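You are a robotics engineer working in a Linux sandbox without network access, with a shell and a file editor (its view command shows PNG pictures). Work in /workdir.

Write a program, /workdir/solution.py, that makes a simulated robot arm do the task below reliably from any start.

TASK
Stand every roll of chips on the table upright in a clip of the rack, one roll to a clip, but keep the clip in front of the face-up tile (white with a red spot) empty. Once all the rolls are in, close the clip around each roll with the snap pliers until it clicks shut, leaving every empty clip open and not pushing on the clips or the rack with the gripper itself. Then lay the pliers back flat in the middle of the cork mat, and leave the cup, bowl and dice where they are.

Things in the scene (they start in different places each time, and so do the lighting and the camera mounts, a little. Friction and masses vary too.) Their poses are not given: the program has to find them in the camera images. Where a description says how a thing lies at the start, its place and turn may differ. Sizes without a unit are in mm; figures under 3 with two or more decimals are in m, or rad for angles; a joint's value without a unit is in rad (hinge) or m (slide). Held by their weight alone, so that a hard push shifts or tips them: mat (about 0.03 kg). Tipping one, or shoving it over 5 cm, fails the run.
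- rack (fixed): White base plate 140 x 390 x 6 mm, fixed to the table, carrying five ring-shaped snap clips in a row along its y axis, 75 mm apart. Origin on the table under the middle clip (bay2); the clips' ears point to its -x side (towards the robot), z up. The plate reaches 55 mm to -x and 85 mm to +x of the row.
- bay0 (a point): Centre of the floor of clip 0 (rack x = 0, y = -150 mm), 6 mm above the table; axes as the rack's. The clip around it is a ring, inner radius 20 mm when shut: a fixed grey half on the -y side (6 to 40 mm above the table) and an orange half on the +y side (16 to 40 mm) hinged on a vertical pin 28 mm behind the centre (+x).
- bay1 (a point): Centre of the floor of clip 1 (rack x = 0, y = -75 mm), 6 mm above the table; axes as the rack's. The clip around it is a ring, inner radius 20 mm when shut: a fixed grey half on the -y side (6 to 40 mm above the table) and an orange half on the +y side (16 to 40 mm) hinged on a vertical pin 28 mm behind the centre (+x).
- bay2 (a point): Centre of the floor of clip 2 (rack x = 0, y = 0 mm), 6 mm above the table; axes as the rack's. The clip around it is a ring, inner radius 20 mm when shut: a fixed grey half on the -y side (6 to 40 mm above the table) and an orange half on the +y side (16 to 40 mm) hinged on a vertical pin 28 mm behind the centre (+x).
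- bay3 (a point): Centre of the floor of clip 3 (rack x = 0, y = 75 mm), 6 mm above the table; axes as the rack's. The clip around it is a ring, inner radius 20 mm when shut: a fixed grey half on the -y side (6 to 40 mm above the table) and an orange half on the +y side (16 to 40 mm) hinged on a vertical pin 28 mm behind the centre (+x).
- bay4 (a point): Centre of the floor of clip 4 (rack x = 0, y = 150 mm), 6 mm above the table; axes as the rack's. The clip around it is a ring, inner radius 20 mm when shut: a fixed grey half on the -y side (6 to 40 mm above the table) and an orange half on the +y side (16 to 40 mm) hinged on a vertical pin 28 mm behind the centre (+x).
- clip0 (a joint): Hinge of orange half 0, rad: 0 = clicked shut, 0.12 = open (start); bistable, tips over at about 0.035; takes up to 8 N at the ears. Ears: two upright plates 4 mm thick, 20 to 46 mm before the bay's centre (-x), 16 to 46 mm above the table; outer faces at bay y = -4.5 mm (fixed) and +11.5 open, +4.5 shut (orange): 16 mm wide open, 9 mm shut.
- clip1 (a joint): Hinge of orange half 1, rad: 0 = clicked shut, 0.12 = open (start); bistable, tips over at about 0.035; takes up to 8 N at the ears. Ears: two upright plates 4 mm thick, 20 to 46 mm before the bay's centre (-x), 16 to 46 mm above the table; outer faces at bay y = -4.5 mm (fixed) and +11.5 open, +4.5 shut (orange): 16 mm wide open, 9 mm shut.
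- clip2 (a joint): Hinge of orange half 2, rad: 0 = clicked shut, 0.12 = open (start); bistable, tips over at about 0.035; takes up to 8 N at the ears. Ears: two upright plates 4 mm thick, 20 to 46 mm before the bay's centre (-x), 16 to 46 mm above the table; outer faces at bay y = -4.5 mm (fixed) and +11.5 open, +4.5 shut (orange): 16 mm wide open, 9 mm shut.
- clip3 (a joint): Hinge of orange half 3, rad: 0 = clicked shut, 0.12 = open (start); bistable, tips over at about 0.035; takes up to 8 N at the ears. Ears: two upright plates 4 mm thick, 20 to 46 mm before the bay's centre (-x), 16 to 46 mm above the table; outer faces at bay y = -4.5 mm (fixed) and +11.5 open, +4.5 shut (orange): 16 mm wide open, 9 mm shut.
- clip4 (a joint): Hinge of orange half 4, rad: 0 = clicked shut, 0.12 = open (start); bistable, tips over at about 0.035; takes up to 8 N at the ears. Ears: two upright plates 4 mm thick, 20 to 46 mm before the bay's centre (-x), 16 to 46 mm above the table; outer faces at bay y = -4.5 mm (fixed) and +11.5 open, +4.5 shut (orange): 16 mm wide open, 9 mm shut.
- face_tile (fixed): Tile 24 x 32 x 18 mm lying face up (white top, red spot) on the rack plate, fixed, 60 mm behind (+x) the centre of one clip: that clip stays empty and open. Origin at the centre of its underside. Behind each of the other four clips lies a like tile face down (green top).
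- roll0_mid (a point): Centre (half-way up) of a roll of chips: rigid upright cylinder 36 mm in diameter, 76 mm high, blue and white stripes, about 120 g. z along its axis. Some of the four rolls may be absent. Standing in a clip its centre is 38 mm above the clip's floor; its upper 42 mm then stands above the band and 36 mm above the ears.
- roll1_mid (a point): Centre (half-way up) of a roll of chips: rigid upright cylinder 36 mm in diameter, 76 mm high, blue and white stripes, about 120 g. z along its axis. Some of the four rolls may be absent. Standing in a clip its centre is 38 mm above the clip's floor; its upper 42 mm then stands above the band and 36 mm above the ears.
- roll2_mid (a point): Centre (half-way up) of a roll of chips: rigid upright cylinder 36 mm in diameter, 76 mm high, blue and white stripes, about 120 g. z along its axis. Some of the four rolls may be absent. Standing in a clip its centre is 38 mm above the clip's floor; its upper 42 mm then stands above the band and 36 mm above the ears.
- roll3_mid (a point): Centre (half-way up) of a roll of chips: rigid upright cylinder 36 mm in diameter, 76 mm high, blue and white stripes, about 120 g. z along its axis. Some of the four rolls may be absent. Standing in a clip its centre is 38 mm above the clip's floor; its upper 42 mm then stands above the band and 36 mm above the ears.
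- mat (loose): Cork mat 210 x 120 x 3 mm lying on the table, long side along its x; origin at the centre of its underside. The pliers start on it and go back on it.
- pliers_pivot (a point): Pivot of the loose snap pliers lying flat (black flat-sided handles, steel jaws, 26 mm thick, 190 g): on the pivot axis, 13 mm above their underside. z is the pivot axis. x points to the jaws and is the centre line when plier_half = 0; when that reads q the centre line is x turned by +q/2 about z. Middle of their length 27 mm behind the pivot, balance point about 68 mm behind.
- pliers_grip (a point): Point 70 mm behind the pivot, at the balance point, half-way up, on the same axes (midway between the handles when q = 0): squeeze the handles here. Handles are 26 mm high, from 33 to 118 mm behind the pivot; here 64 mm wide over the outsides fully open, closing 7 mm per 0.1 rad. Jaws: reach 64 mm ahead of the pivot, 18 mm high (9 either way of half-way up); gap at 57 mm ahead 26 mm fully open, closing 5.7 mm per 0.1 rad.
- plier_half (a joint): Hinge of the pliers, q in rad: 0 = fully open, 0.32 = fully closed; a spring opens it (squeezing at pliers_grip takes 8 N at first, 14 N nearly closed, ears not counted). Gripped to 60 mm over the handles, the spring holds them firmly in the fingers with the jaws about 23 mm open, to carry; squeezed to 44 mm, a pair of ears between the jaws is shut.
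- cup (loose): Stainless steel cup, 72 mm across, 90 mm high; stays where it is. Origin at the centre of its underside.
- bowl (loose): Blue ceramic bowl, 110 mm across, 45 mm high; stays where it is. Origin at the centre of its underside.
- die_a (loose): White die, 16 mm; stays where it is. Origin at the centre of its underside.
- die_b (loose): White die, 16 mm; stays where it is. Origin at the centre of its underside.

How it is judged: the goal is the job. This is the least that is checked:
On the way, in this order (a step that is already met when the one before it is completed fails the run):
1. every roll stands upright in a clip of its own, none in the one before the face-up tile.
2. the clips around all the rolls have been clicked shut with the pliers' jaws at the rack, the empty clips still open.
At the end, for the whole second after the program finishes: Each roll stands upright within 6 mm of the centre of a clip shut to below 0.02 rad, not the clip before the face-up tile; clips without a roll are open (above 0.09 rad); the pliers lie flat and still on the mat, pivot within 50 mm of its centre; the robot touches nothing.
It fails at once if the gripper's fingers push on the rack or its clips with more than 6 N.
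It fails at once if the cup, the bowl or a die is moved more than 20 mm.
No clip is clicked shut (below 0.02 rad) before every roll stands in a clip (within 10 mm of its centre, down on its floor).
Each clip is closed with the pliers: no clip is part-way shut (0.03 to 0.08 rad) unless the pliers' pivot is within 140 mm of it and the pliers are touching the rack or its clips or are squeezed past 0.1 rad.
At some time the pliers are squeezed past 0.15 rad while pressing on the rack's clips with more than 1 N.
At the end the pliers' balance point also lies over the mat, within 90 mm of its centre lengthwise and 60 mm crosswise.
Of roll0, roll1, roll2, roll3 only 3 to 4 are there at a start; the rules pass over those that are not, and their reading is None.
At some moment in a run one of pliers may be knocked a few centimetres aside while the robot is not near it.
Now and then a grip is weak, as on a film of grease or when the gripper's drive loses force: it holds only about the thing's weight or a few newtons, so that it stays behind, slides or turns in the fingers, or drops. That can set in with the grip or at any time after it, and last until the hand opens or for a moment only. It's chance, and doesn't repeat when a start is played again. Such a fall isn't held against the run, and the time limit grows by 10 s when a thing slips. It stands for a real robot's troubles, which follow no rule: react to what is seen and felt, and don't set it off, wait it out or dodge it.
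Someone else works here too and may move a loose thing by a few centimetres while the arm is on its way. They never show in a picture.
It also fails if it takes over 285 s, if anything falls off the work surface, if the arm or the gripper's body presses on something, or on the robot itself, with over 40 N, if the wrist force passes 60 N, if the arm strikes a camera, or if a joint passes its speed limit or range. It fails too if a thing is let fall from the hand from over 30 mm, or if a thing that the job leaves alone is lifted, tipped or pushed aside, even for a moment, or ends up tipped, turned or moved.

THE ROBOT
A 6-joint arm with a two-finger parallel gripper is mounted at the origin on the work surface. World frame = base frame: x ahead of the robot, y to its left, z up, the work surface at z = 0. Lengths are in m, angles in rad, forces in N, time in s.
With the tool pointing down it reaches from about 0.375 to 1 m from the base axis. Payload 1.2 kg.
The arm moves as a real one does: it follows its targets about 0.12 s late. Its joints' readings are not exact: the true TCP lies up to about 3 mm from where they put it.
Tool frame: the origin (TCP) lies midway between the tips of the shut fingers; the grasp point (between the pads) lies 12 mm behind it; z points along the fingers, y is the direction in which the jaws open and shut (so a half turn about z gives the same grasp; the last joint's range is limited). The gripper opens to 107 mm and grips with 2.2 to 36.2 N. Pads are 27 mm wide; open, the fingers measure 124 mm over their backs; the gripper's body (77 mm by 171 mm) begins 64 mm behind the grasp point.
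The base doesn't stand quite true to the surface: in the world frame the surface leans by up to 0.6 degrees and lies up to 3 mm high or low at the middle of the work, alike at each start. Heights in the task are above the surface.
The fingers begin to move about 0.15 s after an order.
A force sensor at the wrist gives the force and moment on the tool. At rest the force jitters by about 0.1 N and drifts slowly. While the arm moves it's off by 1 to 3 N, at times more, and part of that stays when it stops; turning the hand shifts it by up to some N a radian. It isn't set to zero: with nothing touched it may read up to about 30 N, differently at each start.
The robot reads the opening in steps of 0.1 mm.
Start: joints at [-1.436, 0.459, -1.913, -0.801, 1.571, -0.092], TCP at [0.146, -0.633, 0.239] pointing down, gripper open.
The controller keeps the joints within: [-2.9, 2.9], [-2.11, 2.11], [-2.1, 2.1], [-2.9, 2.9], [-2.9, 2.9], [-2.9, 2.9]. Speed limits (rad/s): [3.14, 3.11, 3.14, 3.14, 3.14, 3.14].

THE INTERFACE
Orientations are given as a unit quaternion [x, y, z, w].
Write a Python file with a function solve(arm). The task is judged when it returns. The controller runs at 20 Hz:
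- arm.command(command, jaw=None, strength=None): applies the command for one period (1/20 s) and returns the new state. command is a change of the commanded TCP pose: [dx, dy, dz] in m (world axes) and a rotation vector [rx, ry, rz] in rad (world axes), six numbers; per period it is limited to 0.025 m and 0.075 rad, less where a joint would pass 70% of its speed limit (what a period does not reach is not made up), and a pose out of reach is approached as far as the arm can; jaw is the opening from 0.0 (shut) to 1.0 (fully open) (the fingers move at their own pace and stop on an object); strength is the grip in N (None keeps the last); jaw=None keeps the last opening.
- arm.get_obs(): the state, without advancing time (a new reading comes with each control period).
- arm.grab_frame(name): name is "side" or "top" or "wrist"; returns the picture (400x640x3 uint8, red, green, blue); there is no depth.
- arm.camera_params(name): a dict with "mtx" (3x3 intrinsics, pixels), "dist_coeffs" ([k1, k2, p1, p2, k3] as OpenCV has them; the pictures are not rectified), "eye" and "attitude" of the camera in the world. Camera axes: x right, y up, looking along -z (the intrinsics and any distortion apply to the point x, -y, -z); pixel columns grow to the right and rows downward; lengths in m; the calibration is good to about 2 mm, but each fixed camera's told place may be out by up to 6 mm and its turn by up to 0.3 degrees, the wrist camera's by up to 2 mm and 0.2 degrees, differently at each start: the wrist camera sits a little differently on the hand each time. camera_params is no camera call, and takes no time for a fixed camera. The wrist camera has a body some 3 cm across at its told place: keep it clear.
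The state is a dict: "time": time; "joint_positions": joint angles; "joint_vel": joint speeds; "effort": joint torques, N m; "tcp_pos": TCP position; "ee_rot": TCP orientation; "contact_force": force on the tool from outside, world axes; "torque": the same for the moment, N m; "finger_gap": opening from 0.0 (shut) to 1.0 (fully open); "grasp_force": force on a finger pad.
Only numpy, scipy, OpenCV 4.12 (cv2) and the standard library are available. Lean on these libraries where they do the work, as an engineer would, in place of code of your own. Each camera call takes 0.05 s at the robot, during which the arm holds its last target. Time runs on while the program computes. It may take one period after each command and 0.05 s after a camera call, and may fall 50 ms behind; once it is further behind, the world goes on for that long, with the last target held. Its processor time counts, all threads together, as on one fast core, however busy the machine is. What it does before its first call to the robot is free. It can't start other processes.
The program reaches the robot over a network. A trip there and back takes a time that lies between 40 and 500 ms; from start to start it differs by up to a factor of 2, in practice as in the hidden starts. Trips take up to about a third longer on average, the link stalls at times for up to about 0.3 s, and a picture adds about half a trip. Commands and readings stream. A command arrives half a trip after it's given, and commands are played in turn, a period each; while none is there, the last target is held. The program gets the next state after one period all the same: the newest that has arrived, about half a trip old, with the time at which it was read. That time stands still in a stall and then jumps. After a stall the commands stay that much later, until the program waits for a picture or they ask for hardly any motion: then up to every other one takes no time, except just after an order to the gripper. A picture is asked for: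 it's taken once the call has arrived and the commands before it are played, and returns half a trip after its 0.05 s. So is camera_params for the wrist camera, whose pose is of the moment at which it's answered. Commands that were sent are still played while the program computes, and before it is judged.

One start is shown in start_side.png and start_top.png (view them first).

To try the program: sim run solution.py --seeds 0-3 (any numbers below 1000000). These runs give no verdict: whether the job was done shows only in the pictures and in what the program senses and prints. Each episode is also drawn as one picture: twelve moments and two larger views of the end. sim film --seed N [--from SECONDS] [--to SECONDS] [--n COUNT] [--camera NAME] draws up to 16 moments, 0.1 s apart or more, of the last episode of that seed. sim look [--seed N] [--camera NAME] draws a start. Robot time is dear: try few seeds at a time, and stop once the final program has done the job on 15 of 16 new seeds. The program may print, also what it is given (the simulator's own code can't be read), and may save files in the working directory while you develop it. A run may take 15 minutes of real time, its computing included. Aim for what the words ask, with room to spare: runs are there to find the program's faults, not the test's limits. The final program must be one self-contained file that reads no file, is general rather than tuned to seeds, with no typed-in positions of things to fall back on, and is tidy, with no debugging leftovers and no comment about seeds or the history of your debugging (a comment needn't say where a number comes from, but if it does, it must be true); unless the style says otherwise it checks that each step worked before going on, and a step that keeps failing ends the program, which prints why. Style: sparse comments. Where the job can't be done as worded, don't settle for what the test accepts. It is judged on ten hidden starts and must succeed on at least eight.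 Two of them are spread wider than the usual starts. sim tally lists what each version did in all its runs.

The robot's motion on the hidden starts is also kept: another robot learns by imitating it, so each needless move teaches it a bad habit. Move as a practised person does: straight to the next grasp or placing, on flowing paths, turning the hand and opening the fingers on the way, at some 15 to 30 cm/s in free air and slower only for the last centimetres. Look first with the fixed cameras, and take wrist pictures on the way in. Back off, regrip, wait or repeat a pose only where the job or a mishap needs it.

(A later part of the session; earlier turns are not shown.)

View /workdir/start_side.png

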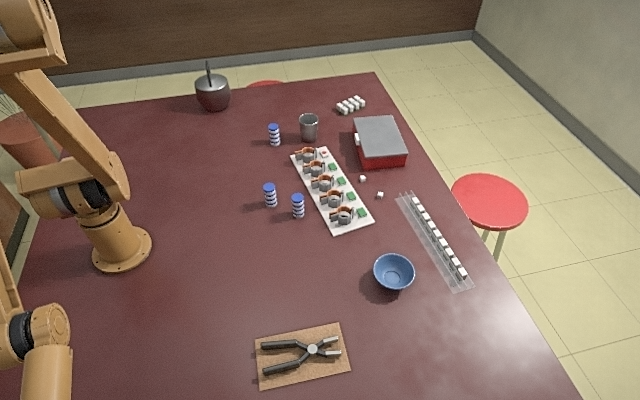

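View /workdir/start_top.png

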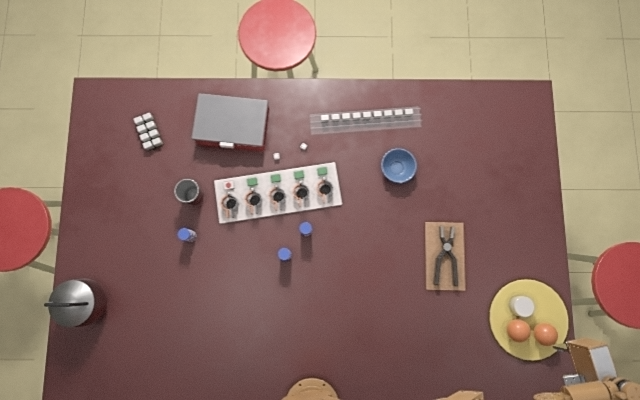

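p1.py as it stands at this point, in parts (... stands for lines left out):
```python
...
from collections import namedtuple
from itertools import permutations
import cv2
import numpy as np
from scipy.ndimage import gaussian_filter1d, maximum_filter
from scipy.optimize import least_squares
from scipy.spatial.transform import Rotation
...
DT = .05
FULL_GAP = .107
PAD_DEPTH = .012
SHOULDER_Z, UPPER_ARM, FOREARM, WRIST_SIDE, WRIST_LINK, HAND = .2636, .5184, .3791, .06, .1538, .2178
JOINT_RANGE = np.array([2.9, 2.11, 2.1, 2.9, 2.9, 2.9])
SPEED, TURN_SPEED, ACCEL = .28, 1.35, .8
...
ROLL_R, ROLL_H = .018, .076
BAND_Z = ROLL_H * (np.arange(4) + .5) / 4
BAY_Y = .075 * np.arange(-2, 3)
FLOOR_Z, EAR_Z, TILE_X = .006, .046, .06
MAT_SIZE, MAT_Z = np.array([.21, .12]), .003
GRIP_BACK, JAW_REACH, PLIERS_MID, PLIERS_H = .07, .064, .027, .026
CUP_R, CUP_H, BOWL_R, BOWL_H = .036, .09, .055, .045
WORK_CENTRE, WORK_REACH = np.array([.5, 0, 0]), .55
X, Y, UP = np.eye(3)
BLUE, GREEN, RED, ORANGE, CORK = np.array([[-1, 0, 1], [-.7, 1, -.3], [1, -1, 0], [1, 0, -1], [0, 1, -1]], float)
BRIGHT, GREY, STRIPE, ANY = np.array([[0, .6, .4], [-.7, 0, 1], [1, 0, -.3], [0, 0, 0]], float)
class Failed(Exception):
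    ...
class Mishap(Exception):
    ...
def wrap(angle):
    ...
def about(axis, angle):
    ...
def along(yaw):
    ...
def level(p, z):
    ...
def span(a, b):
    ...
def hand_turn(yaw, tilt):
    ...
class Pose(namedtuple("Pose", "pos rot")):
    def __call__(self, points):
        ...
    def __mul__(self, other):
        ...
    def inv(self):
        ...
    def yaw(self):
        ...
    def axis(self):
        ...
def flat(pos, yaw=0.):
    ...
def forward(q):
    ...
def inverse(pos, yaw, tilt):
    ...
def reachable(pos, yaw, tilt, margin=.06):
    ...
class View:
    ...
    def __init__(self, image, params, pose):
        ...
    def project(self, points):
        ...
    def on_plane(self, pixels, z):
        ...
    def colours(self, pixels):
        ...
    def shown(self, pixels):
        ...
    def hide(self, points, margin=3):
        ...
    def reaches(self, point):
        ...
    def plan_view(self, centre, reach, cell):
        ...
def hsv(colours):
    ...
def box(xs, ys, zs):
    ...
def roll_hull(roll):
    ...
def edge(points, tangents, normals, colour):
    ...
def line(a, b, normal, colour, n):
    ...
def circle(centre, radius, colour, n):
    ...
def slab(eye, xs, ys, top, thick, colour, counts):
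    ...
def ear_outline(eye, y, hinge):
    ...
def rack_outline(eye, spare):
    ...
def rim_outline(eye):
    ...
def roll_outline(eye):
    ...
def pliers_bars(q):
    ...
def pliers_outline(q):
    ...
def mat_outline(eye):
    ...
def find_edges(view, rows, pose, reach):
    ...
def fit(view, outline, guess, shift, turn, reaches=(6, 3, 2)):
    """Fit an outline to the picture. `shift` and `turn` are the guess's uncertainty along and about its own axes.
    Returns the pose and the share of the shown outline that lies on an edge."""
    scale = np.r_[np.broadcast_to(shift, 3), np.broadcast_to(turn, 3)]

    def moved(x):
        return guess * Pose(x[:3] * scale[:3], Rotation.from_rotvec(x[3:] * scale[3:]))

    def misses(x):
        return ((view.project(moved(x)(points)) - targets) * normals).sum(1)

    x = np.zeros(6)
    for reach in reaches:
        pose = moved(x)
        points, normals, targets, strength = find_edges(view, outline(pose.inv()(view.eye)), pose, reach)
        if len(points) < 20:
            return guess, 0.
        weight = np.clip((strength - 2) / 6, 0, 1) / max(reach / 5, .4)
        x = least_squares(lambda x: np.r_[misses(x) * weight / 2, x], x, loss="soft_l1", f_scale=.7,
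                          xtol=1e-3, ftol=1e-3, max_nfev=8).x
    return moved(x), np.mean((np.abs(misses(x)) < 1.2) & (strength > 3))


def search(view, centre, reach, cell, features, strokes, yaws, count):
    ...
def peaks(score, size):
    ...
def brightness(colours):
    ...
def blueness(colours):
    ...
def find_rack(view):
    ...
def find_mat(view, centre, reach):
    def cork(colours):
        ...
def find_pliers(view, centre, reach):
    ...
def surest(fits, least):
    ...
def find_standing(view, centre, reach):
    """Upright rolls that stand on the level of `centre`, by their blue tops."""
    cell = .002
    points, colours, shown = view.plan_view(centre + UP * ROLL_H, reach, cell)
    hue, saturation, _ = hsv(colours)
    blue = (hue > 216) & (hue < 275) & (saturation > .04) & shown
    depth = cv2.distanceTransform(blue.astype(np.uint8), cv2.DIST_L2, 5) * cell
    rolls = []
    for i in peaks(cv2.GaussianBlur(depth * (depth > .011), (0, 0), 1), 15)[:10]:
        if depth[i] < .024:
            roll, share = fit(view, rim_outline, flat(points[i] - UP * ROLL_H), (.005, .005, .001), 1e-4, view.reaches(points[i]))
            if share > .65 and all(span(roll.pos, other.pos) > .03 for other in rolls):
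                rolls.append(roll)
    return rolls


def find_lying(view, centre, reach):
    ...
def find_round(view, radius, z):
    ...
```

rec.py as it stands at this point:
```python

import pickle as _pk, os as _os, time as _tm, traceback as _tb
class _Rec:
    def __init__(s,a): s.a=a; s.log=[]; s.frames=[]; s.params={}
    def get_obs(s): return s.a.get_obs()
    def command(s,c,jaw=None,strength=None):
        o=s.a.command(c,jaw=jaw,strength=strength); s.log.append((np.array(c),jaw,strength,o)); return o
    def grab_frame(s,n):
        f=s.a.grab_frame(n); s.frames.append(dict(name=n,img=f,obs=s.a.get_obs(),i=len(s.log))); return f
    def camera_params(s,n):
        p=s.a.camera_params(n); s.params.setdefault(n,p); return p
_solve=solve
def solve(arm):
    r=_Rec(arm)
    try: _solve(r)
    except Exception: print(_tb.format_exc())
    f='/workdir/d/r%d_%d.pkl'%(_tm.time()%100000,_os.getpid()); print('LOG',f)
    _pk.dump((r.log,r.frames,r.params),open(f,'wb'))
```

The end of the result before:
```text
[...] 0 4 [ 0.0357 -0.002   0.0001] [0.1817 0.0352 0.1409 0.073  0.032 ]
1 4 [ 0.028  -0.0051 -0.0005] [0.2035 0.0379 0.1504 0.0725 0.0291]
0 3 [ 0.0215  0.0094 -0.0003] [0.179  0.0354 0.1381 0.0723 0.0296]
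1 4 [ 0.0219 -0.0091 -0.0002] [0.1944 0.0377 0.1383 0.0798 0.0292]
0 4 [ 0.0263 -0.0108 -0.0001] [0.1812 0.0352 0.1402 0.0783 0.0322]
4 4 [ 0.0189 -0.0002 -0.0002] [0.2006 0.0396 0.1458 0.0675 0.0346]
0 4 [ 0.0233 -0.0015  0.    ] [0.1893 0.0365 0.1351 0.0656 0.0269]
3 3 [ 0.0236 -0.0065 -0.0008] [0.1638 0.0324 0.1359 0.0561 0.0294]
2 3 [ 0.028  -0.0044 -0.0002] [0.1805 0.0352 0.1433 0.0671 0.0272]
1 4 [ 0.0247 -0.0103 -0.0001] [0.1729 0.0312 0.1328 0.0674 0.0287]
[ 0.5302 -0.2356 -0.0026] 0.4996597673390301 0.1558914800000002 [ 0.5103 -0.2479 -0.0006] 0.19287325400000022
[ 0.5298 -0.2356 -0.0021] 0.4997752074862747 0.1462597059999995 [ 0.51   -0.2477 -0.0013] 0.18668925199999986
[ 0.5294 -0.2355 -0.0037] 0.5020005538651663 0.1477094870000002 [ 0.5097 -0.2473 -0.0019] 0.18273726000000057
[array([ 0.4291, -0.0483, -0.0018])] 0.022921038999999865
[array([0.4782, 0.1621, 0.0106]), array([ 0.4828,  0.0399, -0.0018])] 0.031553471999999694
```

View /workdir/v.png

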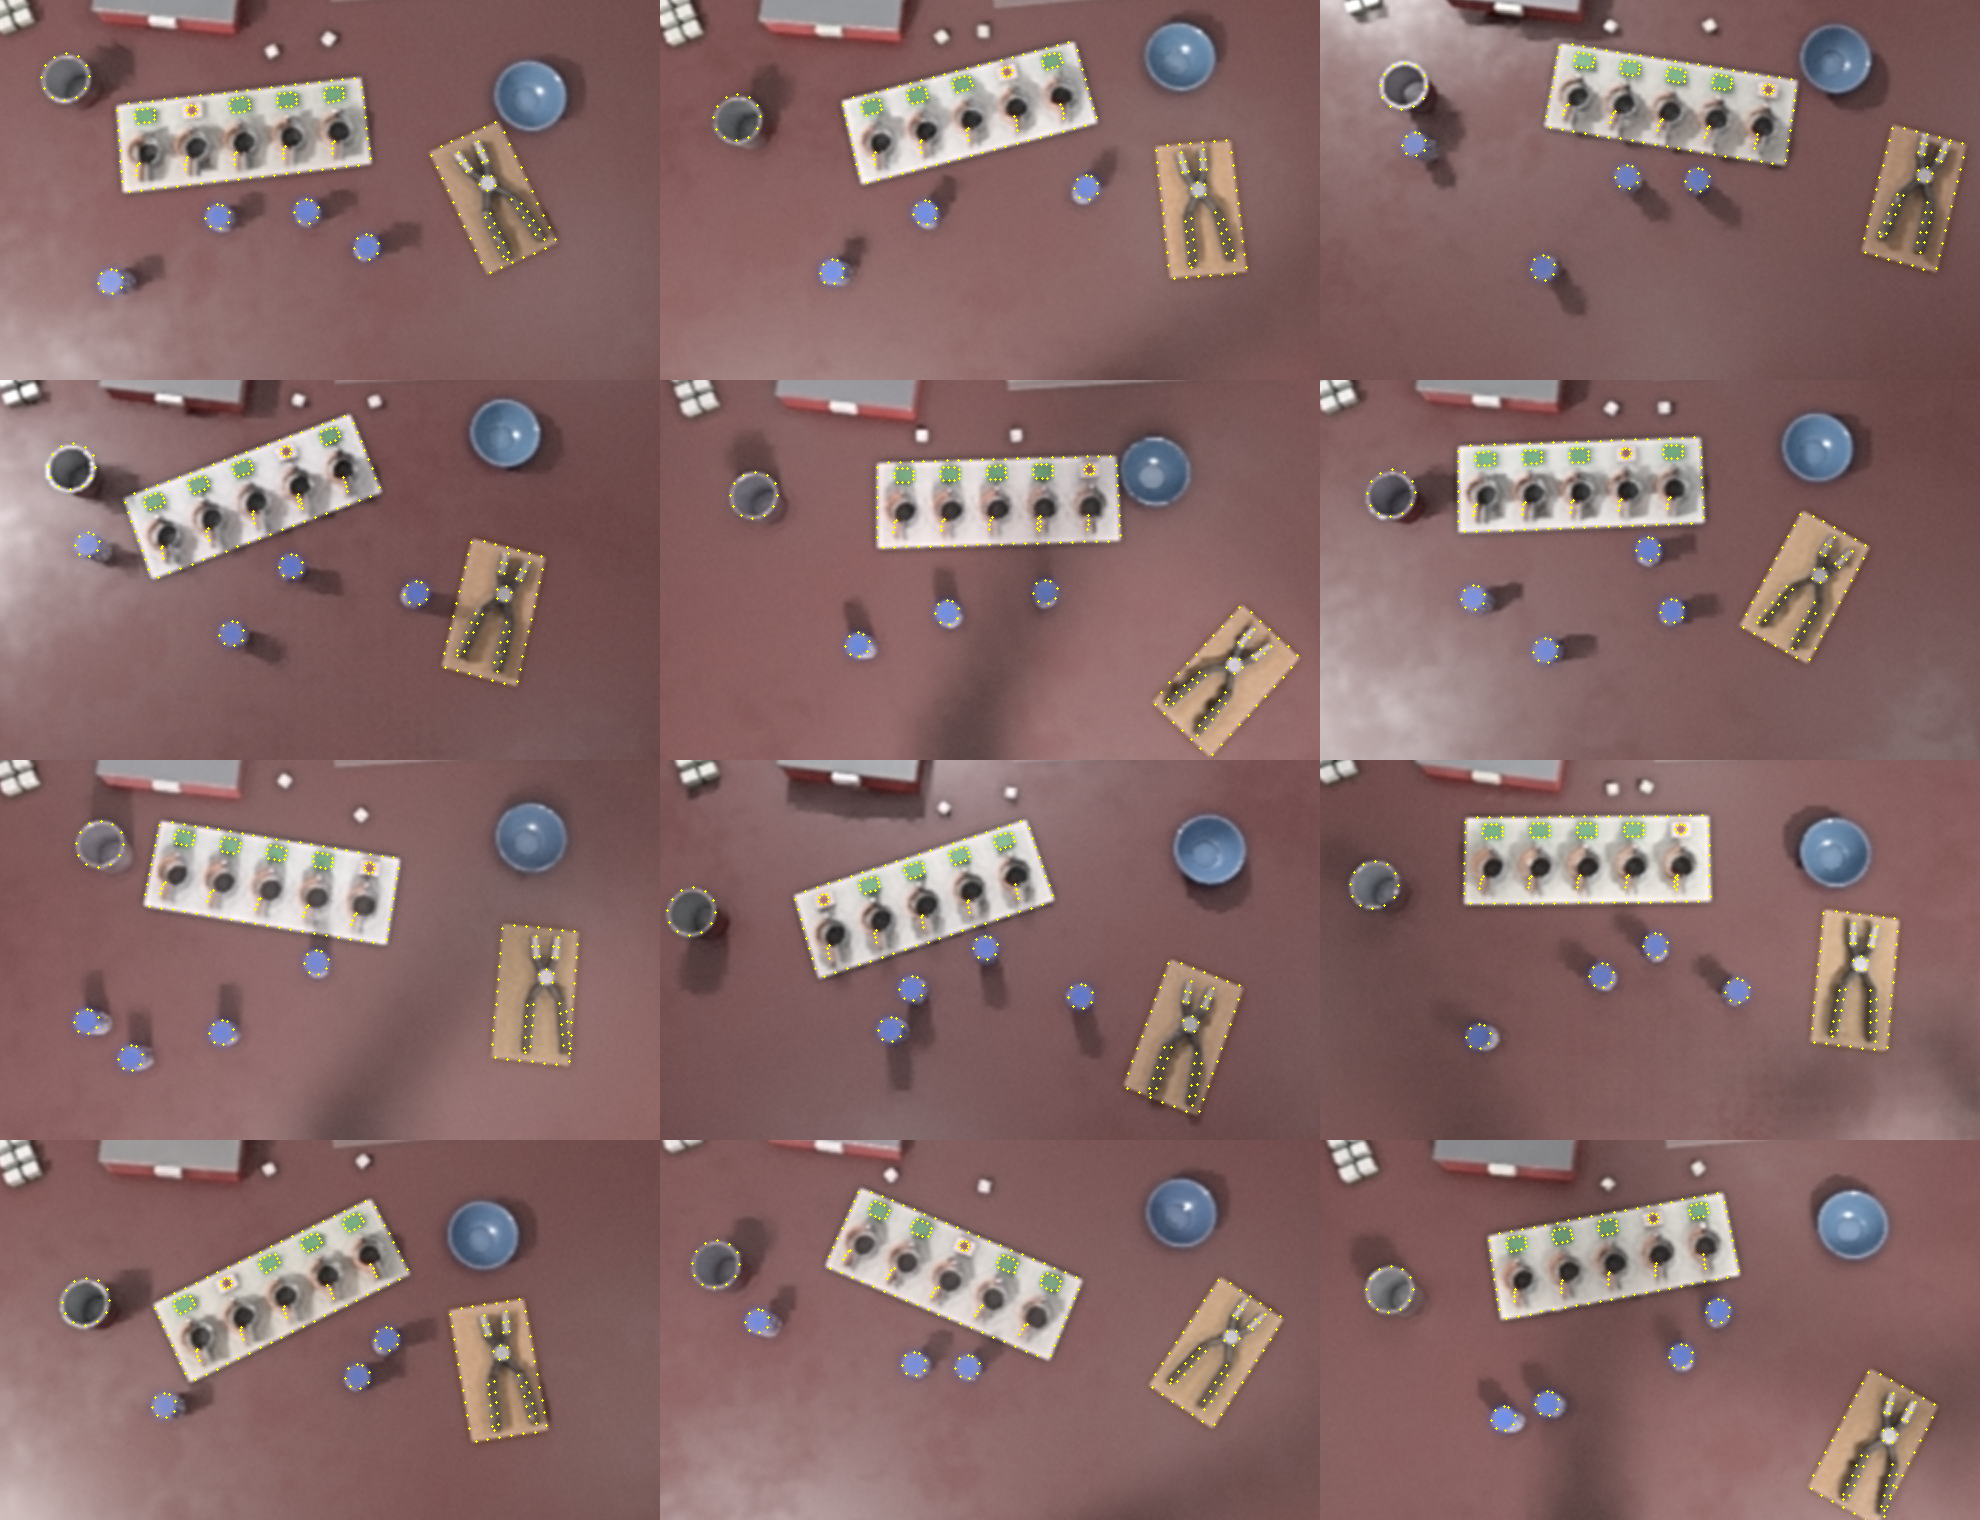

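```bash
cd /workdir; python3 - <<'E'
s=open('p1.py').read()
a=s.index('    x = np.zeros(6)\n');b=s.index('    return moved(x), np.mean')
s=s[:a]+'''    def residuals(x):
        miss = misses(x)
        return np.r_[weight * np.sign(miss) * np.sqrt(np.log1p((miss / slack) ** 2)), x]

    x = np.zeros(6)
    for reach in reaches:
        pose = moved(x)
        points, normals, targets, strength = find_edges(view, outline(pose.inv()(view.eye)), pose, reach)
        if len(points) < 20:
            return guess, 0.
        weight, slack = np.clip((strength - 2) / 6, 0, 1), reach / 3
        x = least_squares(residuals, x, xtol=1e-3, ftol=1e-3, max_nfev=8).x
'''+s[b:]
s=s.replace("(.005, .005, .001), 1e-4, view.reaches(points[i]))","(.005, .005, 1e-5), 1e-4, view.reaches(points[i]))")
open('p1.py','w').write(s)
E
cat > p2.py <<'E'

# ---------------------------------------------------------------- motion

def rounded(points, radius):
    """Dense path along a polyline whose corners are cut by parabolas."""
    points = np.array(points)
    points = points[np.r_[True, np.linalg.norm(np.diff(points, axis=0), axis=1) > 1e-4]]
    path, u = [points[0]], np.linspace(0, 1, 30)[:, None]
    for i in range(1, len(points) - 1):
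        ends = []
        for j in (i - 1, i + 1):
            leg = points[j] - points[i]
            ends.append(points[i] + leg * min(radius / np.linalg.norm(leg), .95 if j in (0, len(points) - 1) else .5))
        path.extend((1 - u) ** 2 * ends[0] + 2 * u * (1 - u) * points[i] + u ** 2 * ends[1])
    path = np.array(path + [points[-1]])
    length = travelled(path)
    return resample(np.linspace(0, length[-1], max(int(length[-1] / .0015), 30)), length, path)


def travelled(path):
    return np.r_[0, np.cumsum(np.linalg.norm(np.diff(path, axis=0), axis=1) + 1e-9)]


def resample(at, knots, values):
    return np.column_stack([np.interp(at, knots, column) for column in values.T])


class Hand:
    """The arm, driven along smooth joint paths; keeps track of the commanded pose."""

    def __init__(self, arm):
        self.arm = arm
        self.obs = arm.get_obs()
        self.pose = self.measured()
        self.yaw = self.tilt = None
        self.order = {}
        self.cameras = {name: arm.camera_params(name) for name in ("top", "side", "wrist")}
        self.mount = self.pose.inv() * self.told("wrist")

    @property
    def pos(self):
        return self.pose.pos

    @property
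    def gap(self):
        return self.obs["finger_gap"] * FULL_GAP

    @property
    def force(self):
        return np.array(self.obs["contact_force"])

    def measured(self):
        return Pose(np.array(self.obs["tcp_pos"]), Rotation.from_quat(self.obs["ee_rot"]))

    def told(self, name):
        return Pose(np.array(self.cameras[name]["eye"]), Rotation.from_quat(self.cameras[name]["attitude"]))

    def fingers(self, gap, strength=None):
        """The order goes out with the next command."""
        self.order = {"jaw": gap / FULL_GAP, "strength": strength}

    def step(self, pose):
        change = np.r_[pose.pos - self.pos, (pose.rot * self.pose.rot.inv()).as_rotvec()]
        self.obs = self.arm.command(change, **self.order)
        self.pose, self.order = pose, {}

    def hold(self, seconds, until=lambda: False):
        for _ in range(round(seconds / DT)):
            if until():
                return True
            self.step(self.pose)
        return until()

    def look(self, name="wrist"):
        if name != "wrist":
            return View(self.arm.grab_frame(name), self.cameras[name], self.told(name))
        self.hold(.1)
        image = self.arm.grab_frame(name)
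        self.obs = self.arm.get_obs()
        tcp, half = self.measured(), self.gap / 2
        note('look', (self.pos - tcp.pos) * 1e3, 'gap', self.gap * 1e3, self.obs['grasp_force'])
        view = View(image, self.cameras[name], tcp * self.mount)
        view.tcp = tcp
        for side in (1, -1):
            view.hide(tcp(box((-.012, .013), (side * half, side * (half + .009)), (-.07, 0))), 2)
            view.hide(tcp(box((-.012, .012), (side * (half - .002), side * (half + .035)), (-.07, -.061))), 2)
        view.hide(tcp(box((-.04, .008), (-.085, .085), (-.076, -.075))), 2)
        return view

    def move(self, points, yaw=None, tilt=None, radius=.04, **pace):
        """Flow through the points, turning the hand while it travels sideways."""
        path = rounded([self.pos, *points], radius)
        progress = travelled(path * [1, 1, .05])
        u = progress / progress[-1]
        u = u * u * (3 - 2 * u)
        start = np.array([self.yaw, self.tilt])
        end = np.array([self.yaw if yaw is None else wrap(yaw), self.tilt if tilt is None else tilt])
        angles = start + u[:, None] * (end - start)
        if not reachable(path[-1], *end, margin=.02):
            raise Failed(f"{path[-1].round(3)} is out of reach")
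        done = self.play(inverse(path, *angles.T), **pace)
        self.yaw, self.tilt = resample([done], np.arange(len(path)), angles)[0]
        return done == len(path) - 1

    def swing_in(self, pos, yaw, tilt):
        """First move. Pointing down, the hand only gets within 0.6 m of the base with the wrist link
        folded back, so the wrist swings over on the way."""
        start, end = np.array(self.obs["joint_positions"]), inverse(pos, yaw, tilt)
        u = np.linspace(0, 1, 500)
        joints = start + u[:, None] * (end - start)
        joints[:, 1] -= .14 * np.sin(np.pi * u ** 2)
        self.play(joints)
        self.yaw, self.tilt = yaw, tilt

    def play(self, joints, slow=(), stop=lambda: False):
        """Run a dense joint path within the speed limits; `slow` lists (last so many metres, speed).
        Returns the index reached, short of the end if `stop` came true."""
        joints = np.clip(joints, .01 - JOINT_RANGE, JOINT_RANGE - .01)
        poses = forward(joints)
        length = travelled(poses.pos)
        speed = np.full(len(joints) - 1, SPEED)
        for distance, limit in slow:
            speed[length[1:] > length[-1] - distance] = limit
        turned = (poses.rot[1:] * poses.rot[:-1].inv()).magnitude()
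        shortest = np.max([np.diff(length) / speed, turned / TURN_SPEED, np.abs(np.diff(joints, axis=0)).max(1) / 2], 0)
        ds = np.hypot(np.diff(length), .12 * turned)
        heading = np.diff(poses.pos, axis=0) / ds[:, None]
        bend = np.linalg.norm(np.diff(heading, axis=0), axis=1) / ds[1:] + 1e-6
        v2 = np.r_[0, np.minimum((ds / shortest)[1:] ** 2, 2 * ACCEL / bend), 0]
        ramp = 2 * ACCEL * np.r_[0, np.cumsum(ds)]
        v2 = np.minimum(np.minimum.accumulate(v2 - ramp) + ramp, np.minimum.accumulate((v2 + ramp)[::-1])[::-1] - ramp)
        v = np.sqrt(np.maximum(v2, 1e-10))
        times = np.r_[0, np.cumsum(2 * ds / (v[1:] + v[:-1]))]
        index = np.arange(len(joints), dtype=float)
        ticks = gaussian_filter1d(np.interp(np.arange(0, times[-1] + 2 * DT, DT), times, index), 1, mode="nearest", radius=1)
        ticks[-1] = index[-1]
        targets = forward(resample(ticks, index, joints))
        for i, tick in enumerate(ticks):
            self.step(Pose(targets.pos[i], targets.rot[i]))
            if stop():
                return min(tick, index[-1] - 1e-3)
        return index[-1]
E
cat > p3.py <<'E'

# ---------------------------------------------------------------- the job

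TRIES = 4
TRAVEL_Z = .125
ROLL_GRIP_Z, ROLL_GAP, ROLL_FORCE = .063, .054, 14
SEAT = np.array([.0002, .0015])
PLIERS_GAP, CARRY_GAP, SHUT_GAP, PLIERS_FORCE = .086, .06, .044, 32
JAW_Z, JAW_X, CLEAR_X, OPEN_Y = .033, -.029, -.06, .0035


class Job:
    def __init__(self, arm):
        self.hand = Hand(arm)
        view = self.hand.look("top")
        self.rack, self.spare = find_rack(view)
        self.cup = find_round(view, CUP_R, CUP_H)
        self.rolls = find_standing(view, WORK_CENTRE, WORK_REACH)
        self.total = len(self.rolls)
        self.filled, self.shut = set(), set()
        self.held = None
        note('rack', self.rack.pos, self.rack.yaw, self.spare, [r.pos[:2] for r in self.rolls])

    def run(self):
        while self.rolls:
            roll, bay = self.next_roll()
            self.pick_roll(roll, bay)
            self.seat_roll(bay)
        self.pick_pliers()
        for bay in sorted(self.filled):
            self.shut_clip(bay)
        self.return_pliers()

    def bay(self, bay, x=0., y=0., z=0.):
        return self.rack([x, BAY_Y[bay] + y, z])

    def pushed(self, direction, limit):
        """A test for a force from outside along `direction`, counted from now."""
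        zero = self.hand.force
        return lambda: (self.hand.force - zero) @ direction > limit

    # Rolls

    def bay_tilt(self, bay):
        """The far bays are only in reach with the fingers swung forward."""
        ends = np.array([self.bay(bay, z=z) for z in (.05, .16)])
        for tilt in np.arange(0, .6, .07):
            if reachable(ends + along(self.rack.yaw) * .012, self.rack.yaw, tilt, .08).all():
                return tilt
        raise Failed(f"clip {bay} is out of reach")

    def grasp_yaw(self, roll, tilt):
        """The heading nearest the rack's at which the open fingers clear the roll's neighbours; None if none is in reach."""
        others = [(r.pos, ROLL_R) for r in self.rolls if r is not roll] + [(self.cup, CUP_R + .006)]
        others += [(self.bay(bay), ROLL_R) for bay in self.filled]
        turns = np.linspace(-1.6, 1.6, 33)
        yaws = self.rack.yaw + turns
        cost = np.abs(turns)
        for pos, radius in others:
            local = np.abs(about(UP, -yaws).apply(pos - roll.pos))
            room = np.hypot(np.maximum(local[:, 0] - .015 - .03 * np.sin(tilt), 0), np.maximum(local[:, 1] - ROLL_GAP / 2 - .01, 0))
            cost += 300 * np.maximum(.012 + radius - room, 0)
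        for z in (.05, TRAVEL_Z + .03):
            cost[~reachable(level(roll.pos, z), yaws, np.full(len(yaws), tilt))] = np.inf
        return yaws[cost.argmin()] if cost.min() < np.inf else None

    def next_roll(self):
        """First roll and bay of the shortest tour that fills the rack."""
        free = [bay for bay in range(5) if bay != self.spare and bay not in self.filled]
        spots = {bay: self.bay(bay) for bay in free}
        tilts = {bay: self.bay_tilt(bay) for bay in free}
        carry = {(i, bay): span(roll.pos, spots[bay]) + .3 * tilts[bay] + 10 * (self.grasp_yaw(roll, tilts[bay]) is None)
                 for i, roll in enumerate(self.rolls) for bay in free}
        fetch = {(i, bay): span(roll.pos, spot) for i, roll in enumerate(self.rolls)
                 for bay, spot in {**spots, None: self.hand.pos}.items()}
        tours = [(order, bays) for order in permutations(range(len(self.rolls))) for bays in permutations(free, len(order))]
        order, bays = min(tours, key=lambda t: sum(carry[k] for k in zip(*t)) + sum(fetch[k] for k in zip(t[0], (None, *t[1]))))
        return self.rolls[order[0]], bays[0]

    def go_over(self, pos, yaw, tilt):
        hand = self.hand
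        if hand.yaw is None:
            hand.swing_in(pos, yaw, tilt)
        else:
            hand.move([level(hand.pos, max(hand.pos[2], TRAVEL_Z)), pos], yaw, tilt)

    def pick_roll(self, roll, bay):
        hand, tilt = self.hand, self.bay_tilt(bay)
        yaw = self.grasp_yaw(roll, tilt)
        hand.fingers(ROLL_GAP, ROLL_FORCE)
        self.go_over(level(roll.pos, TRAVEL_Z), yaw, tilt)
        view = hand.look()
        seen = find_standing(view, level(roll.pos, self.rack.pos[2]), .1)
        found = min(seen, key=lambda r: span(r.pos, roll.pos))
        note('roll', (found.pos - roll.pos) * 1e3)
        self.rolls = [r for r in self.rolls if r is not roll]
        grasp = found.pos + UP * ROLL_GRIP_Z + hand_turn(yaw, tilt).apply(UP * PAD_DEPTH)
        hand.move([level(grasp, .1), grasp], slow=[(.015, .08)])
        hand.fingers(0, ROLL_FORCE)
        hand.hold(1, until=lambda: hand.obs["grasp_force"] > ROLL_FORCE / 2)
        self.held = hand.pose.inv() * flat(found.pos, yaw)
        note('gripped', hand.gap, hand.obs['grasp_force'])

    def lost(self):
        return self.hand.gap < .028

    def seat_roll(self, bay):
        hand = self.hand
        yaw, tilt = self.rack.yaw, hand.tilt
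        reach = hand_turn(yaw, tilt).apply(self.held.pos)
        hover = self.bay(bay, *SEAT, EAR_Z + .024) - reach
        way = np.linspace(hand.pos, hover, 30)
        tall = [(r.pos, ROLL_R) for r in self.rolls] + [(self.bay(b), ROLL_R) for b in self.filled] + [(self.cup, CUP_R)]
        crowded = any(span(way, pos).min() < radius + ROLL_R + .015 for pos, radius in tall)
        top = hover[2] + (.04 if crowded else .012)
        hand.move([level(hand.pos, top), level(hover, top), hover], yaw, radius=.04 if crowded else .06, stop=self.lost)
        if self.lost():
            raise Failed('dropped')
        view = hand.look()
        roll, share = fit(view, roll_outline, view.tcp * self.held, (.002, .002, .002), (.004, .02, 1e-4), (4, 2, 2))
        note('held', share, (view.tcp.inv()(roll.pos) - self.held.pos) * 1e3, roll.axis)
        for other in [roll] + self.rolls + [flat(self.bay(b, *SEAT, FLOOR_Z)) for b in self.filled]:
            view.hide(roll_hull(other))
        rack, share = fit(view, lambda eye: rack_outline(eye, self.spare), self.rack, .005, (.006, .006, .015), (12, 6, 3, 2))
        note('rack', bay, tilt, share, (rack.pos - self.rack.pos) * 1e3, rack.pos, rack.yaw, rack.axis)
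        self.rack = rack
        self.held = view.tcp.inv() * roll
        reach = roll.pos - view.tcp.pos
        mouth = self.bay(bay, *SEAT, .04) - reach
        seat = level(mouth, self.bay(bay, z=FLOOR_Z + .001)[2] - reach[2])
        note('shift', (mouth - hand.pos) * 1e3)
        if not hand.move([mouth + UP * .012, seat], radius=.008, slow=[(.042, .06)], stop=self.pushed(UP, 5)):
            note('contact', (hand.measured().pos - seat) * 1e3)
        hand.fingers(ROLL_GAP)
        hand.hold(.25)
        self.filled.add(bay)
        if not self.rolls:
            view = hand.look('top')

    # Pliers

    def pick_pliers(self):
        hand = self.hand
        view = hand.look('top') if 0 else self.first
        self.mat = find_mat(view, WORK_CENTRE, WORK_REACH)
        pliers = find_pliers(view, self.mat.pos + UP * MAT_Z, .13)
        hover = level(pliers(-X * GRIP_BACK), TRAVEL_Z)
        self.go_over(hover, pliers.yaw, 0)
        hand.fingers(PLIERS_GAP)
        view = hand.look()
        pliers = find_pliers(view, level(pliers.pos, self.rack.pos[2] + MAT_Z), .13)
        self.mat = find_mat(view, level(self.mat.pos, self.rack.pos[2]), .12)
        note('pliers', pliers.pos, pliers.yaw, pliers.axis, 'mat', self.mat.pos, self.mat.yaw)
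        pliers = flat(level(pliers.pos, self.mat.pos[2] + MAT_Z), pliers.yaw)
        grasp = pliers([-GRIP_BACK, 0, .006])
        hand.move([level(grasp, .06), grasp], pliers.yaw, slow=[(.02, .08)])
        hand.fingers(CARRY_GAP, PLIERS_FORCE)
        hand.hold(1, until=lambda: hand.gap < CARRY_GAP + .001)
        self.held = hand.pose.inv() * pliers
        note('gripped', hand.gap, hand.obs['grasp_force'])

    def check_pliers(self):
        view = self.hand.look()
        outline = pliers_outline((.0663 - self.hand.gap) / .0835)
        pliers, share = fit(view, lambda eye: outline, view.tcp * self.held, (.003, .001, .001), (.005, .02, .02), (6, 3, 2))
        new = view.tcp.inv() * pliers
        d = self.held.inv() * new
        note('in hand', share, d.pos * 1e3, d.rot.as_rotvec(), 'tip', d(X * .057) * 1e3)

    def jaws_at(self, point, yaw):
        """TCP position that puts the middle of the jaws' tips at `point`."""
        return point - hand_turn(yaw, self.hand.tilt).apply(self.held([JAW_REACH, 0, PLIERS_H / 2]))

    def shut_clip(self, bay):
        hand, yaw = self.hand, self.rack.yaw
        front, inside = (self.jaws_at(self.bay(bay, x, OPEN_Y, JAW_Z), yaw) for x in (CLEAR_X, JAW_X))
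        if not self.shut:
            via = front + self.rack.rot.apply([-.02, -.05, .04])
            hand.move([level(hand.pos, via[2]), via, front], yaw)
            self.check_pliers()
            hand.move([inside], slow=[(.025, .07)])
        else:
            back = along(yaw) * .008
            hand.move([hand.pos + along(yaw) * (CLEAR_X - JAW_X) - back, front - back, inside], radius=.02, slow=[(.022, .07)])
        zero = hand.force
        hand.fingers(SHUT_GAP)
        hand.move([self.jaws_at(self.bay(bay, JAW_X, 0, JAW_Z), yaw)])
        for i in range(14):
            hand.hold(.05)
            note('  sq', hand.gap * 1e3, hand.obs['grasp_force'], self.rack.rot.inv().apply(hand.force - zero))
        hand.fingers(CARRY_GAP)
        hand.hold(.3)
        self.check_pliers()
        self.shut.add(bay)

    def return_pliers(self):
        hand, mat = self.hand, self.mat
        yaw = wrap(2 * mat.yaw) / 2
        rest = mat.pos + UP * MAT_Z + along(yaw) * PLIERS_MID - hand_turn(yaw, 0).apply(self.held.pos)
        out = hand.pos - along(self.rack.yaw) * .05 + UP * .01
        via = self.jaws_at(self.bay(min(self.filled), CLEAR_X - .02, -.05, .08), self.rack.yaw)
        hand.move([out, via, rest + UP * .09], yaw)
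        hand.look()
        hand.move([rest], slow=[(.02, .06)])
        hand.fingers(PLIERS_GAP)
        hand.hold(.3)
        hand.move([hand.pos + UP * .08])


def solve(arm):
    try:
        Job(arm).run()
    except Failed as reason:
        print("Stopped:", reason)
E
sed -i 's/        self.total = len(self.rolls)/        self.total = len(self.rolls); self.first = view/' p3.py
cat > rec.py <<'E'

import pickle as _pk, os as _os, time as _tm, traceback as _tb
np.set_printoptions(precision=4,suppress=True,linewidth=200)
_R=[None]
def note(*a):
    r=_R[0]; print('%.1f #%d'%(r.log[-1][3]['time'] if r.log else 0,len(r.frames)-1),*[round(float(x),4) if isinstance(x,float) else x for x in a])
class _Rec:
    def __init__(s,a): s.a=a; s.log=[]; s.frames=[]; s.params={}
    def get_obs(s): return s.a.get_obs()
    def command(s,c,jaw=None,strength=None):
        jaw,strength=_tamper(s,jaw,strength)
        o=s.a.command(c,jaw=jaw,strength=strength); s.log.append((np.array(c),jaw,strength,o)); return o
    def grab_frame(s,n):
        f=s.a.grab_frame(n); s.frames.append(dict(name=n,img=f,obs=s.a.get_obs(),i=len(s.log))); return f
    def camera_params(s,n):
        p=s.a.camera_params(n); s.params.setdefault(n,p); return p
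def _tamper(s,j,st): return j,st
_solve=solve
_init=Job.__init__
def _i(self,a): _R.append(self); _init(self,a)
Job.__init__=_i
def solve(arm):
    r=_R[0]=_Rec(arm)
    try: _solve(r)
    except Exception: print(_tb.format_exc())
    note('END')
    try:
        j=_R[1];h=j.hand
        h.move([level(h.pos,.16),j.bay(2,-.06,0,.16)],j.rack.yaw,0); h.fingers(.107); h.hold(.5); r.grab_frame('top'); r.grab_frame('side'); h.look()
    except Exception: print(_tb.format_exc())
    f='/workdir/d/r%d_%d.pkl'%(_tm.time()%100000,_os.getpid()); print('LOG',f)
    _pk.dump((r.log,r.frames,r.params),open(f,'wb'))
E
cat p1.py p2.py p3.py rec.py > t.py; time sim run t.py --seeds 0-1
```

```text
seed 0: ran (22.37 s, 0.35 s of it while the program computed)
  peaks (forces smoothed over 0.04 s; joint_speed as a share of its limit): {'wrist_N': 2.48, 'joint_speed': 0.34}
  printed:
    0.0 #0 rack [0.601  0.1465 0.0012] 0.1083 3 [array([0.4866, 0.0436]), array([ 0.4331, -0.0456]), array([0.4796, 0.1749]), array([0.3855, 0.33  ])]
    5.4 #1 look [ 1.8008  0.68   -0.284 ] gap 54.0432 0.0
    5.4 #1 roll [-5.2306 -2.7807  1.1683]
    6.9 #1 gripped 0.0358 13.96
    8.4 #2 look [ 2.2912  0.8673 -0.9741] gap 35.7622 13.9377
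    8.4 #2 held 0.988 [-3.2883  0.2787  2.1112] [-0.0165  0.0049  0.9999]
    8.4 #2 rack 0 0.0 1.0 [-4.574  -3.8376 -1.1741] [ 0.5964  0.1426 -0.    ] 0.1169 [-0.0008 -0.0063  1.    ]
    8.4 #2 shift [ -6.5764  -3.962  -29.9699]
    11.3 #3 look [ 1.3987  0.7983 -0.6653] gap 54.0432 0.0
    11.3 #3 roll [-4.9583 -2.9268 -0.0058]
    12.8 #3 gripped 0.0358 13.9528
    14.1 #4 look [ 2.2132  0.7711 -1.0621] gap 35.7622 13.9321
    14.1 #4 held 0.9512 [-3.1357  0.175   0.7053] [-0.0137  0.0054  0.9999]
    14.1 #4 rack 1 0.0 1.0 [ 0.4025  0.523  -0.0217] [ 0.5968  0.1432 -0.    ] 0.1174 [-0.0029 -0.0059  1.    ]
    14.1 #4 shift [ -2.7248   0.7747 -29.2697]
    17.1 #5 look [ 1.4722  0.7042 -0.5433] gap 54.0432 0.0
    17.1 #5 roll [-4.6159 -3.02   -0.0274]
    18.6 #5 gripped 0.0358 13.9507
    Stopped: dropped
    19.1 #5 END
    20.8 #8 look [2.0907 0.285  0.1682] gap 106.9439 0.0
    LOG /workdir/d/r22530_5251.pkl
seed 1: ran (46.59 s, 0.68 s of it while the program computed)
  peaks (forces smoothed over 0.04 s; joint_speed as a share of its limit): {'wrist_N': 10.84, 'joint_speed': 0.37}; upsets: ['pliers knocked at 43.1 s']
  printed:
    0.0 #0 rack [0.6351 0.057  0.0008] 0.2356 1 [array([0.4804, 0.1244]), array([ 0.5138, -0.1202]), array([0.3951, 0.2635])]
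    5.4 #1 look [ 0.6661  0.4482 -0.4766] gap 54.0432 0.0
    5.4 #1 roll [  4.0028 -14.1975   0.771 ]
    6.9 #1 gripped 0.0358 13.9749
    8.6 #2 look [ 0.9495  0.464  -1.0141] gap 35.7622 13.9683
    8.6 #2 held 0.962 [-2.1369 -1.7712  2.9823] [-0.0128 -0.0032  0.9999]
    8.6 #2 rack 2 0.0 0.9543 [  6.6573 -14.0247  -1.6978] [ 0.6417  0.0429 -0.0009] 0.2422 [-0.003  -0.0076  1.    ]
    8.6 #2 shift [  4.0307 -12.8366 -28.7122]
    11.6 #3 look [ 0.2547  0.1983 -0.7379] gap 54.0432 0.0
    11.6 #3 roll [  5.0957 -12.8377  -0.9263]
    13.1 #3 gripped 0.0358 13.9863
    14.4 #4 look [ 1.0127  0.3978 -1.169 ] gap 35.7622 13.9719
    14.4 #4 held 0.9367 [-1.3589 -1.9969 -0.9917] [-0.0155 -0.0035  0.9999]
    14.4 #4 rack 4 0.0 1.0 [0.8961 0.6643 0.29  ] [ 0.6426  0.0436 -0.0006] 0.2431 [-0.0011 -0.0118  0.9999]
    14.4 #4 shift [ -0.8641   2.5192 -30.0226]
    17.6 #5 look [ 0.1592  0.2003 -0.7097] gap 54.0432 0.0
    17.6 #5 roll [  5.6607 -12.7856  -0.6364]
    19.1 #5 gripped 0.0358 13.9784
    20.9 #6 look [ 1.0345 -0.2047 -1.1676] gap 35.7622 13.9672
    20.9 #6 held 0.9268 [-1.1204 -1.7999 -0.7811] [-0.0128 -0.0028  0.9999]
    20.9 #6 rack 3 0.0 0.9738 [-0.4558 -0.4849 -0.3231] [ 0.6422  0.0431 -0.001 ] 0.2428 [-0.0014 -0.0077  1.    ]
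    20.9 #6 shift [ -1.9445   1.7316 -31.415 ]
    25.3 #8 look [ 0.6293 -0.3554 -0.5133] gap 58.6135 0.0
    25.3 #8 pliers [ 0.5153 -0.3127 -0.0002] 0.1316 [-0.0005 -0.0006  1.    ] mat [ 0.4902 -0.3192 -0.0024] 0.0653
    27.3 #8 gripped 0.0609 8.0607
    29.2 #9 look [ 0.6643  0.6807 -0.9065] gap 60.2131 7.9305
    29.2 #9 in hand 0.4659 [ 0.9783  1.4856 -1.6933] [-0.002  -0.0515  0.013 ] tip [57.8978  2.2286  1.2428]
    30.4 #9   sq 56.7854 12.4335 [-5.0511  5.1975 -0.5059]
    30.4 #9   sq 49.5872 17.3137 [-8.4934 -1.6598 -0.1364]
    30.5 #9   sq 46.2738 17.1712 [-11.1916  -2.284    0.4747]
    30.5 #9   sq 45.017 21.7814 [-10.931   -1.2055  -0.0954]
    30.6 #9   sq 44.7885 25.7591 [-10.4195  -0.4666  -0.0744]
    30.6 #9   sq 44.6742 26.8921 [-10.6021  -0.2602   0.1167]
    30.7 #9   sq 44.6742 27.1959 [-10.5315  -0.2904  -0.1027]
    30.7 #9   sq 44.6742 27.2815 [-10.6014  -0.4203   0.0764]
    30.8 #9   sq 44.6742 27.3003 [-10.8075  -0.2241   0.013 ]
    30.8 #9   sq 44.6742 27.3023 [-10.4741  -0.0996  -0.1264]
    30.9 #9   sq 44.6742 27.304 [-10.5691  -0.209    0.0588]
    30.9 #9   sq 44.6742 27.3041 [-10.5501  -0.2966   0.084 ]
    31.0 #9   sq 44.6742 27.3043 [-10.5492  -0.237   -0.102 ]
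    31.0 #9   sq 44.6742 27.3046 [-10.8414  -0.2033  -0.2277]
    31.4 #10 look [0.6619 0.4552 0.0909] gap 60.2131 7.9339
    31.4 #10 in hand 0.4545 [ 1.0178  1.5695 -1.6876] [-0.0021 -0.0492  0.013 ] tip [57.944   2.3157  1.1144]
    33.2 #10   sq 56.7854 12.1044 [-1.3749  2.5858 -0.8583]
    33.2 #10   sq 49.5872 16.3539 [-8.0696 -4.3541  1.6369]
    33.3 #10   sq 46.1595 18.2928 [-9.3717 -5.3685  0.3868]
    33.3 #10   sq 45.017 21.7404 [-9.5208 -3.9641 -0.107 ]
    33.4 #10   sq 44.7885 25.7357 [-9.4052 -3.4133 -0.4437]
    33.4 #10   sq 44.6742 26.8606 [-9.2911 -3.1449 -0.4502]
    33.5 #10   sq 44.6742 27.169 [-9.5046 -3.3032 -0.2686]
    33.5 #10   sq 44.6742 27.251 [-9.4275 -2.9934 -0.071 ]
    33.6 #10   sq 44.6742 27.2722 [-9.4856 -3.2298 -0.259 ]
    33.6 #10   sq 44.6742 27.2769 [-9.619  -3.4019 -0.002 ]
    33.7 #10   sq 44.6742 27.2787 [-9.4581 -3.3278 -0.4027]
    33.7 #10   sq 44.6742 27.2788 [-9.4332 -3.2345 -0.2313]
    33.8 #10   sq 44.6742 27.2788 [-9.3029 -3.3735 -0.2789]
    33.8 #10   sq 44.6742 27.2796 [-9.5426 -3.1262 -0.286 ]
    34.2 #11 look [0.5156 0.6311 0.0289] gap 60.2131 7.9419
    34.2 #11 in hand 0.2841 [-0.6927  1.9821 -0.0436] [-0.0013  0.0002  0.0172] tip [56.2989  2.9632 -0.056 ]
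    36.0 #11   sq 56.7854 12.1559 [-2.1872  5.9865 -1.3982]
    36.1 #11   sq 49.5872 16.3602 [-6.7786 -1.1076 -0.9077]
    36.1 #11   sq 46.1595 17.9028 [-8.6095 -2.6795 -0.9959]
    36.2 #11   sq 45.017 21.3353 [-7.5709 -0.7725 -1.018 ]
    36.2 #11   sq 44.7885 25.5171 [-7.7638 -0.7042 -0.8207]
    36.3 #11   sq 44.6742 26.5459 [-7.8082 -0.1649 -0.3604]
    36.3 #11   sq 44.6742 26.8545 [-7.9257 -0.3459 -0.5469]
    36.4 #11   sq 44.6742 26.9346 [-8.0448 -0.2945 -0.4421]
    36.4 #11   sq 44.6742 26.9554 [-8.0326 -0.2557 -0.537 ]
    36.5 #11   sq 44.6742 26.9616 [-8.0293 -0.4054 -0.2163]
    36.5 #11   sq 44.6742 26.963 [-8.0562 -0.4593 -0.3841]
    36.6 #11   sq 44.6742 26.9635 [-8.0866 -0.1349 -0.5931]
    36.6 #11   sq 44.6742 26.9634 [-8.437  -0.3354 -0.3994]
    36.7 #11   sq 44.6742 26.9631 [-8.1575 -0.6328 -0.3988]
    37.1 #12 look [0.6701 0.4015 0.1239] gap 60.2131 7.942
    37.1 #12 in hand 0.2841 [-0.4108  1.9831 -0.0271] [-0.0013  0.001   0.0168] tip [56.5811  2.943  -0.0851]
    39.7 #13 look [ 0.7014 -0.5928 -0.3748] gap 60.2131 7.9384
    42.0 #13 END
    45.0 #16 look [ 0.8473  0.1484 -0.0286] gap 106.9439 0.0
    LOG /workdir/d/r22546_5253.pkl
seed 0 drawn, picture: /workdir/pics/film_16_0.png
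seed 1 drawn, picture: /workdir/pics/film_16_1.png
2 run

real	0m41.419s
user	0m0.021s
sys	0m0.017s
```

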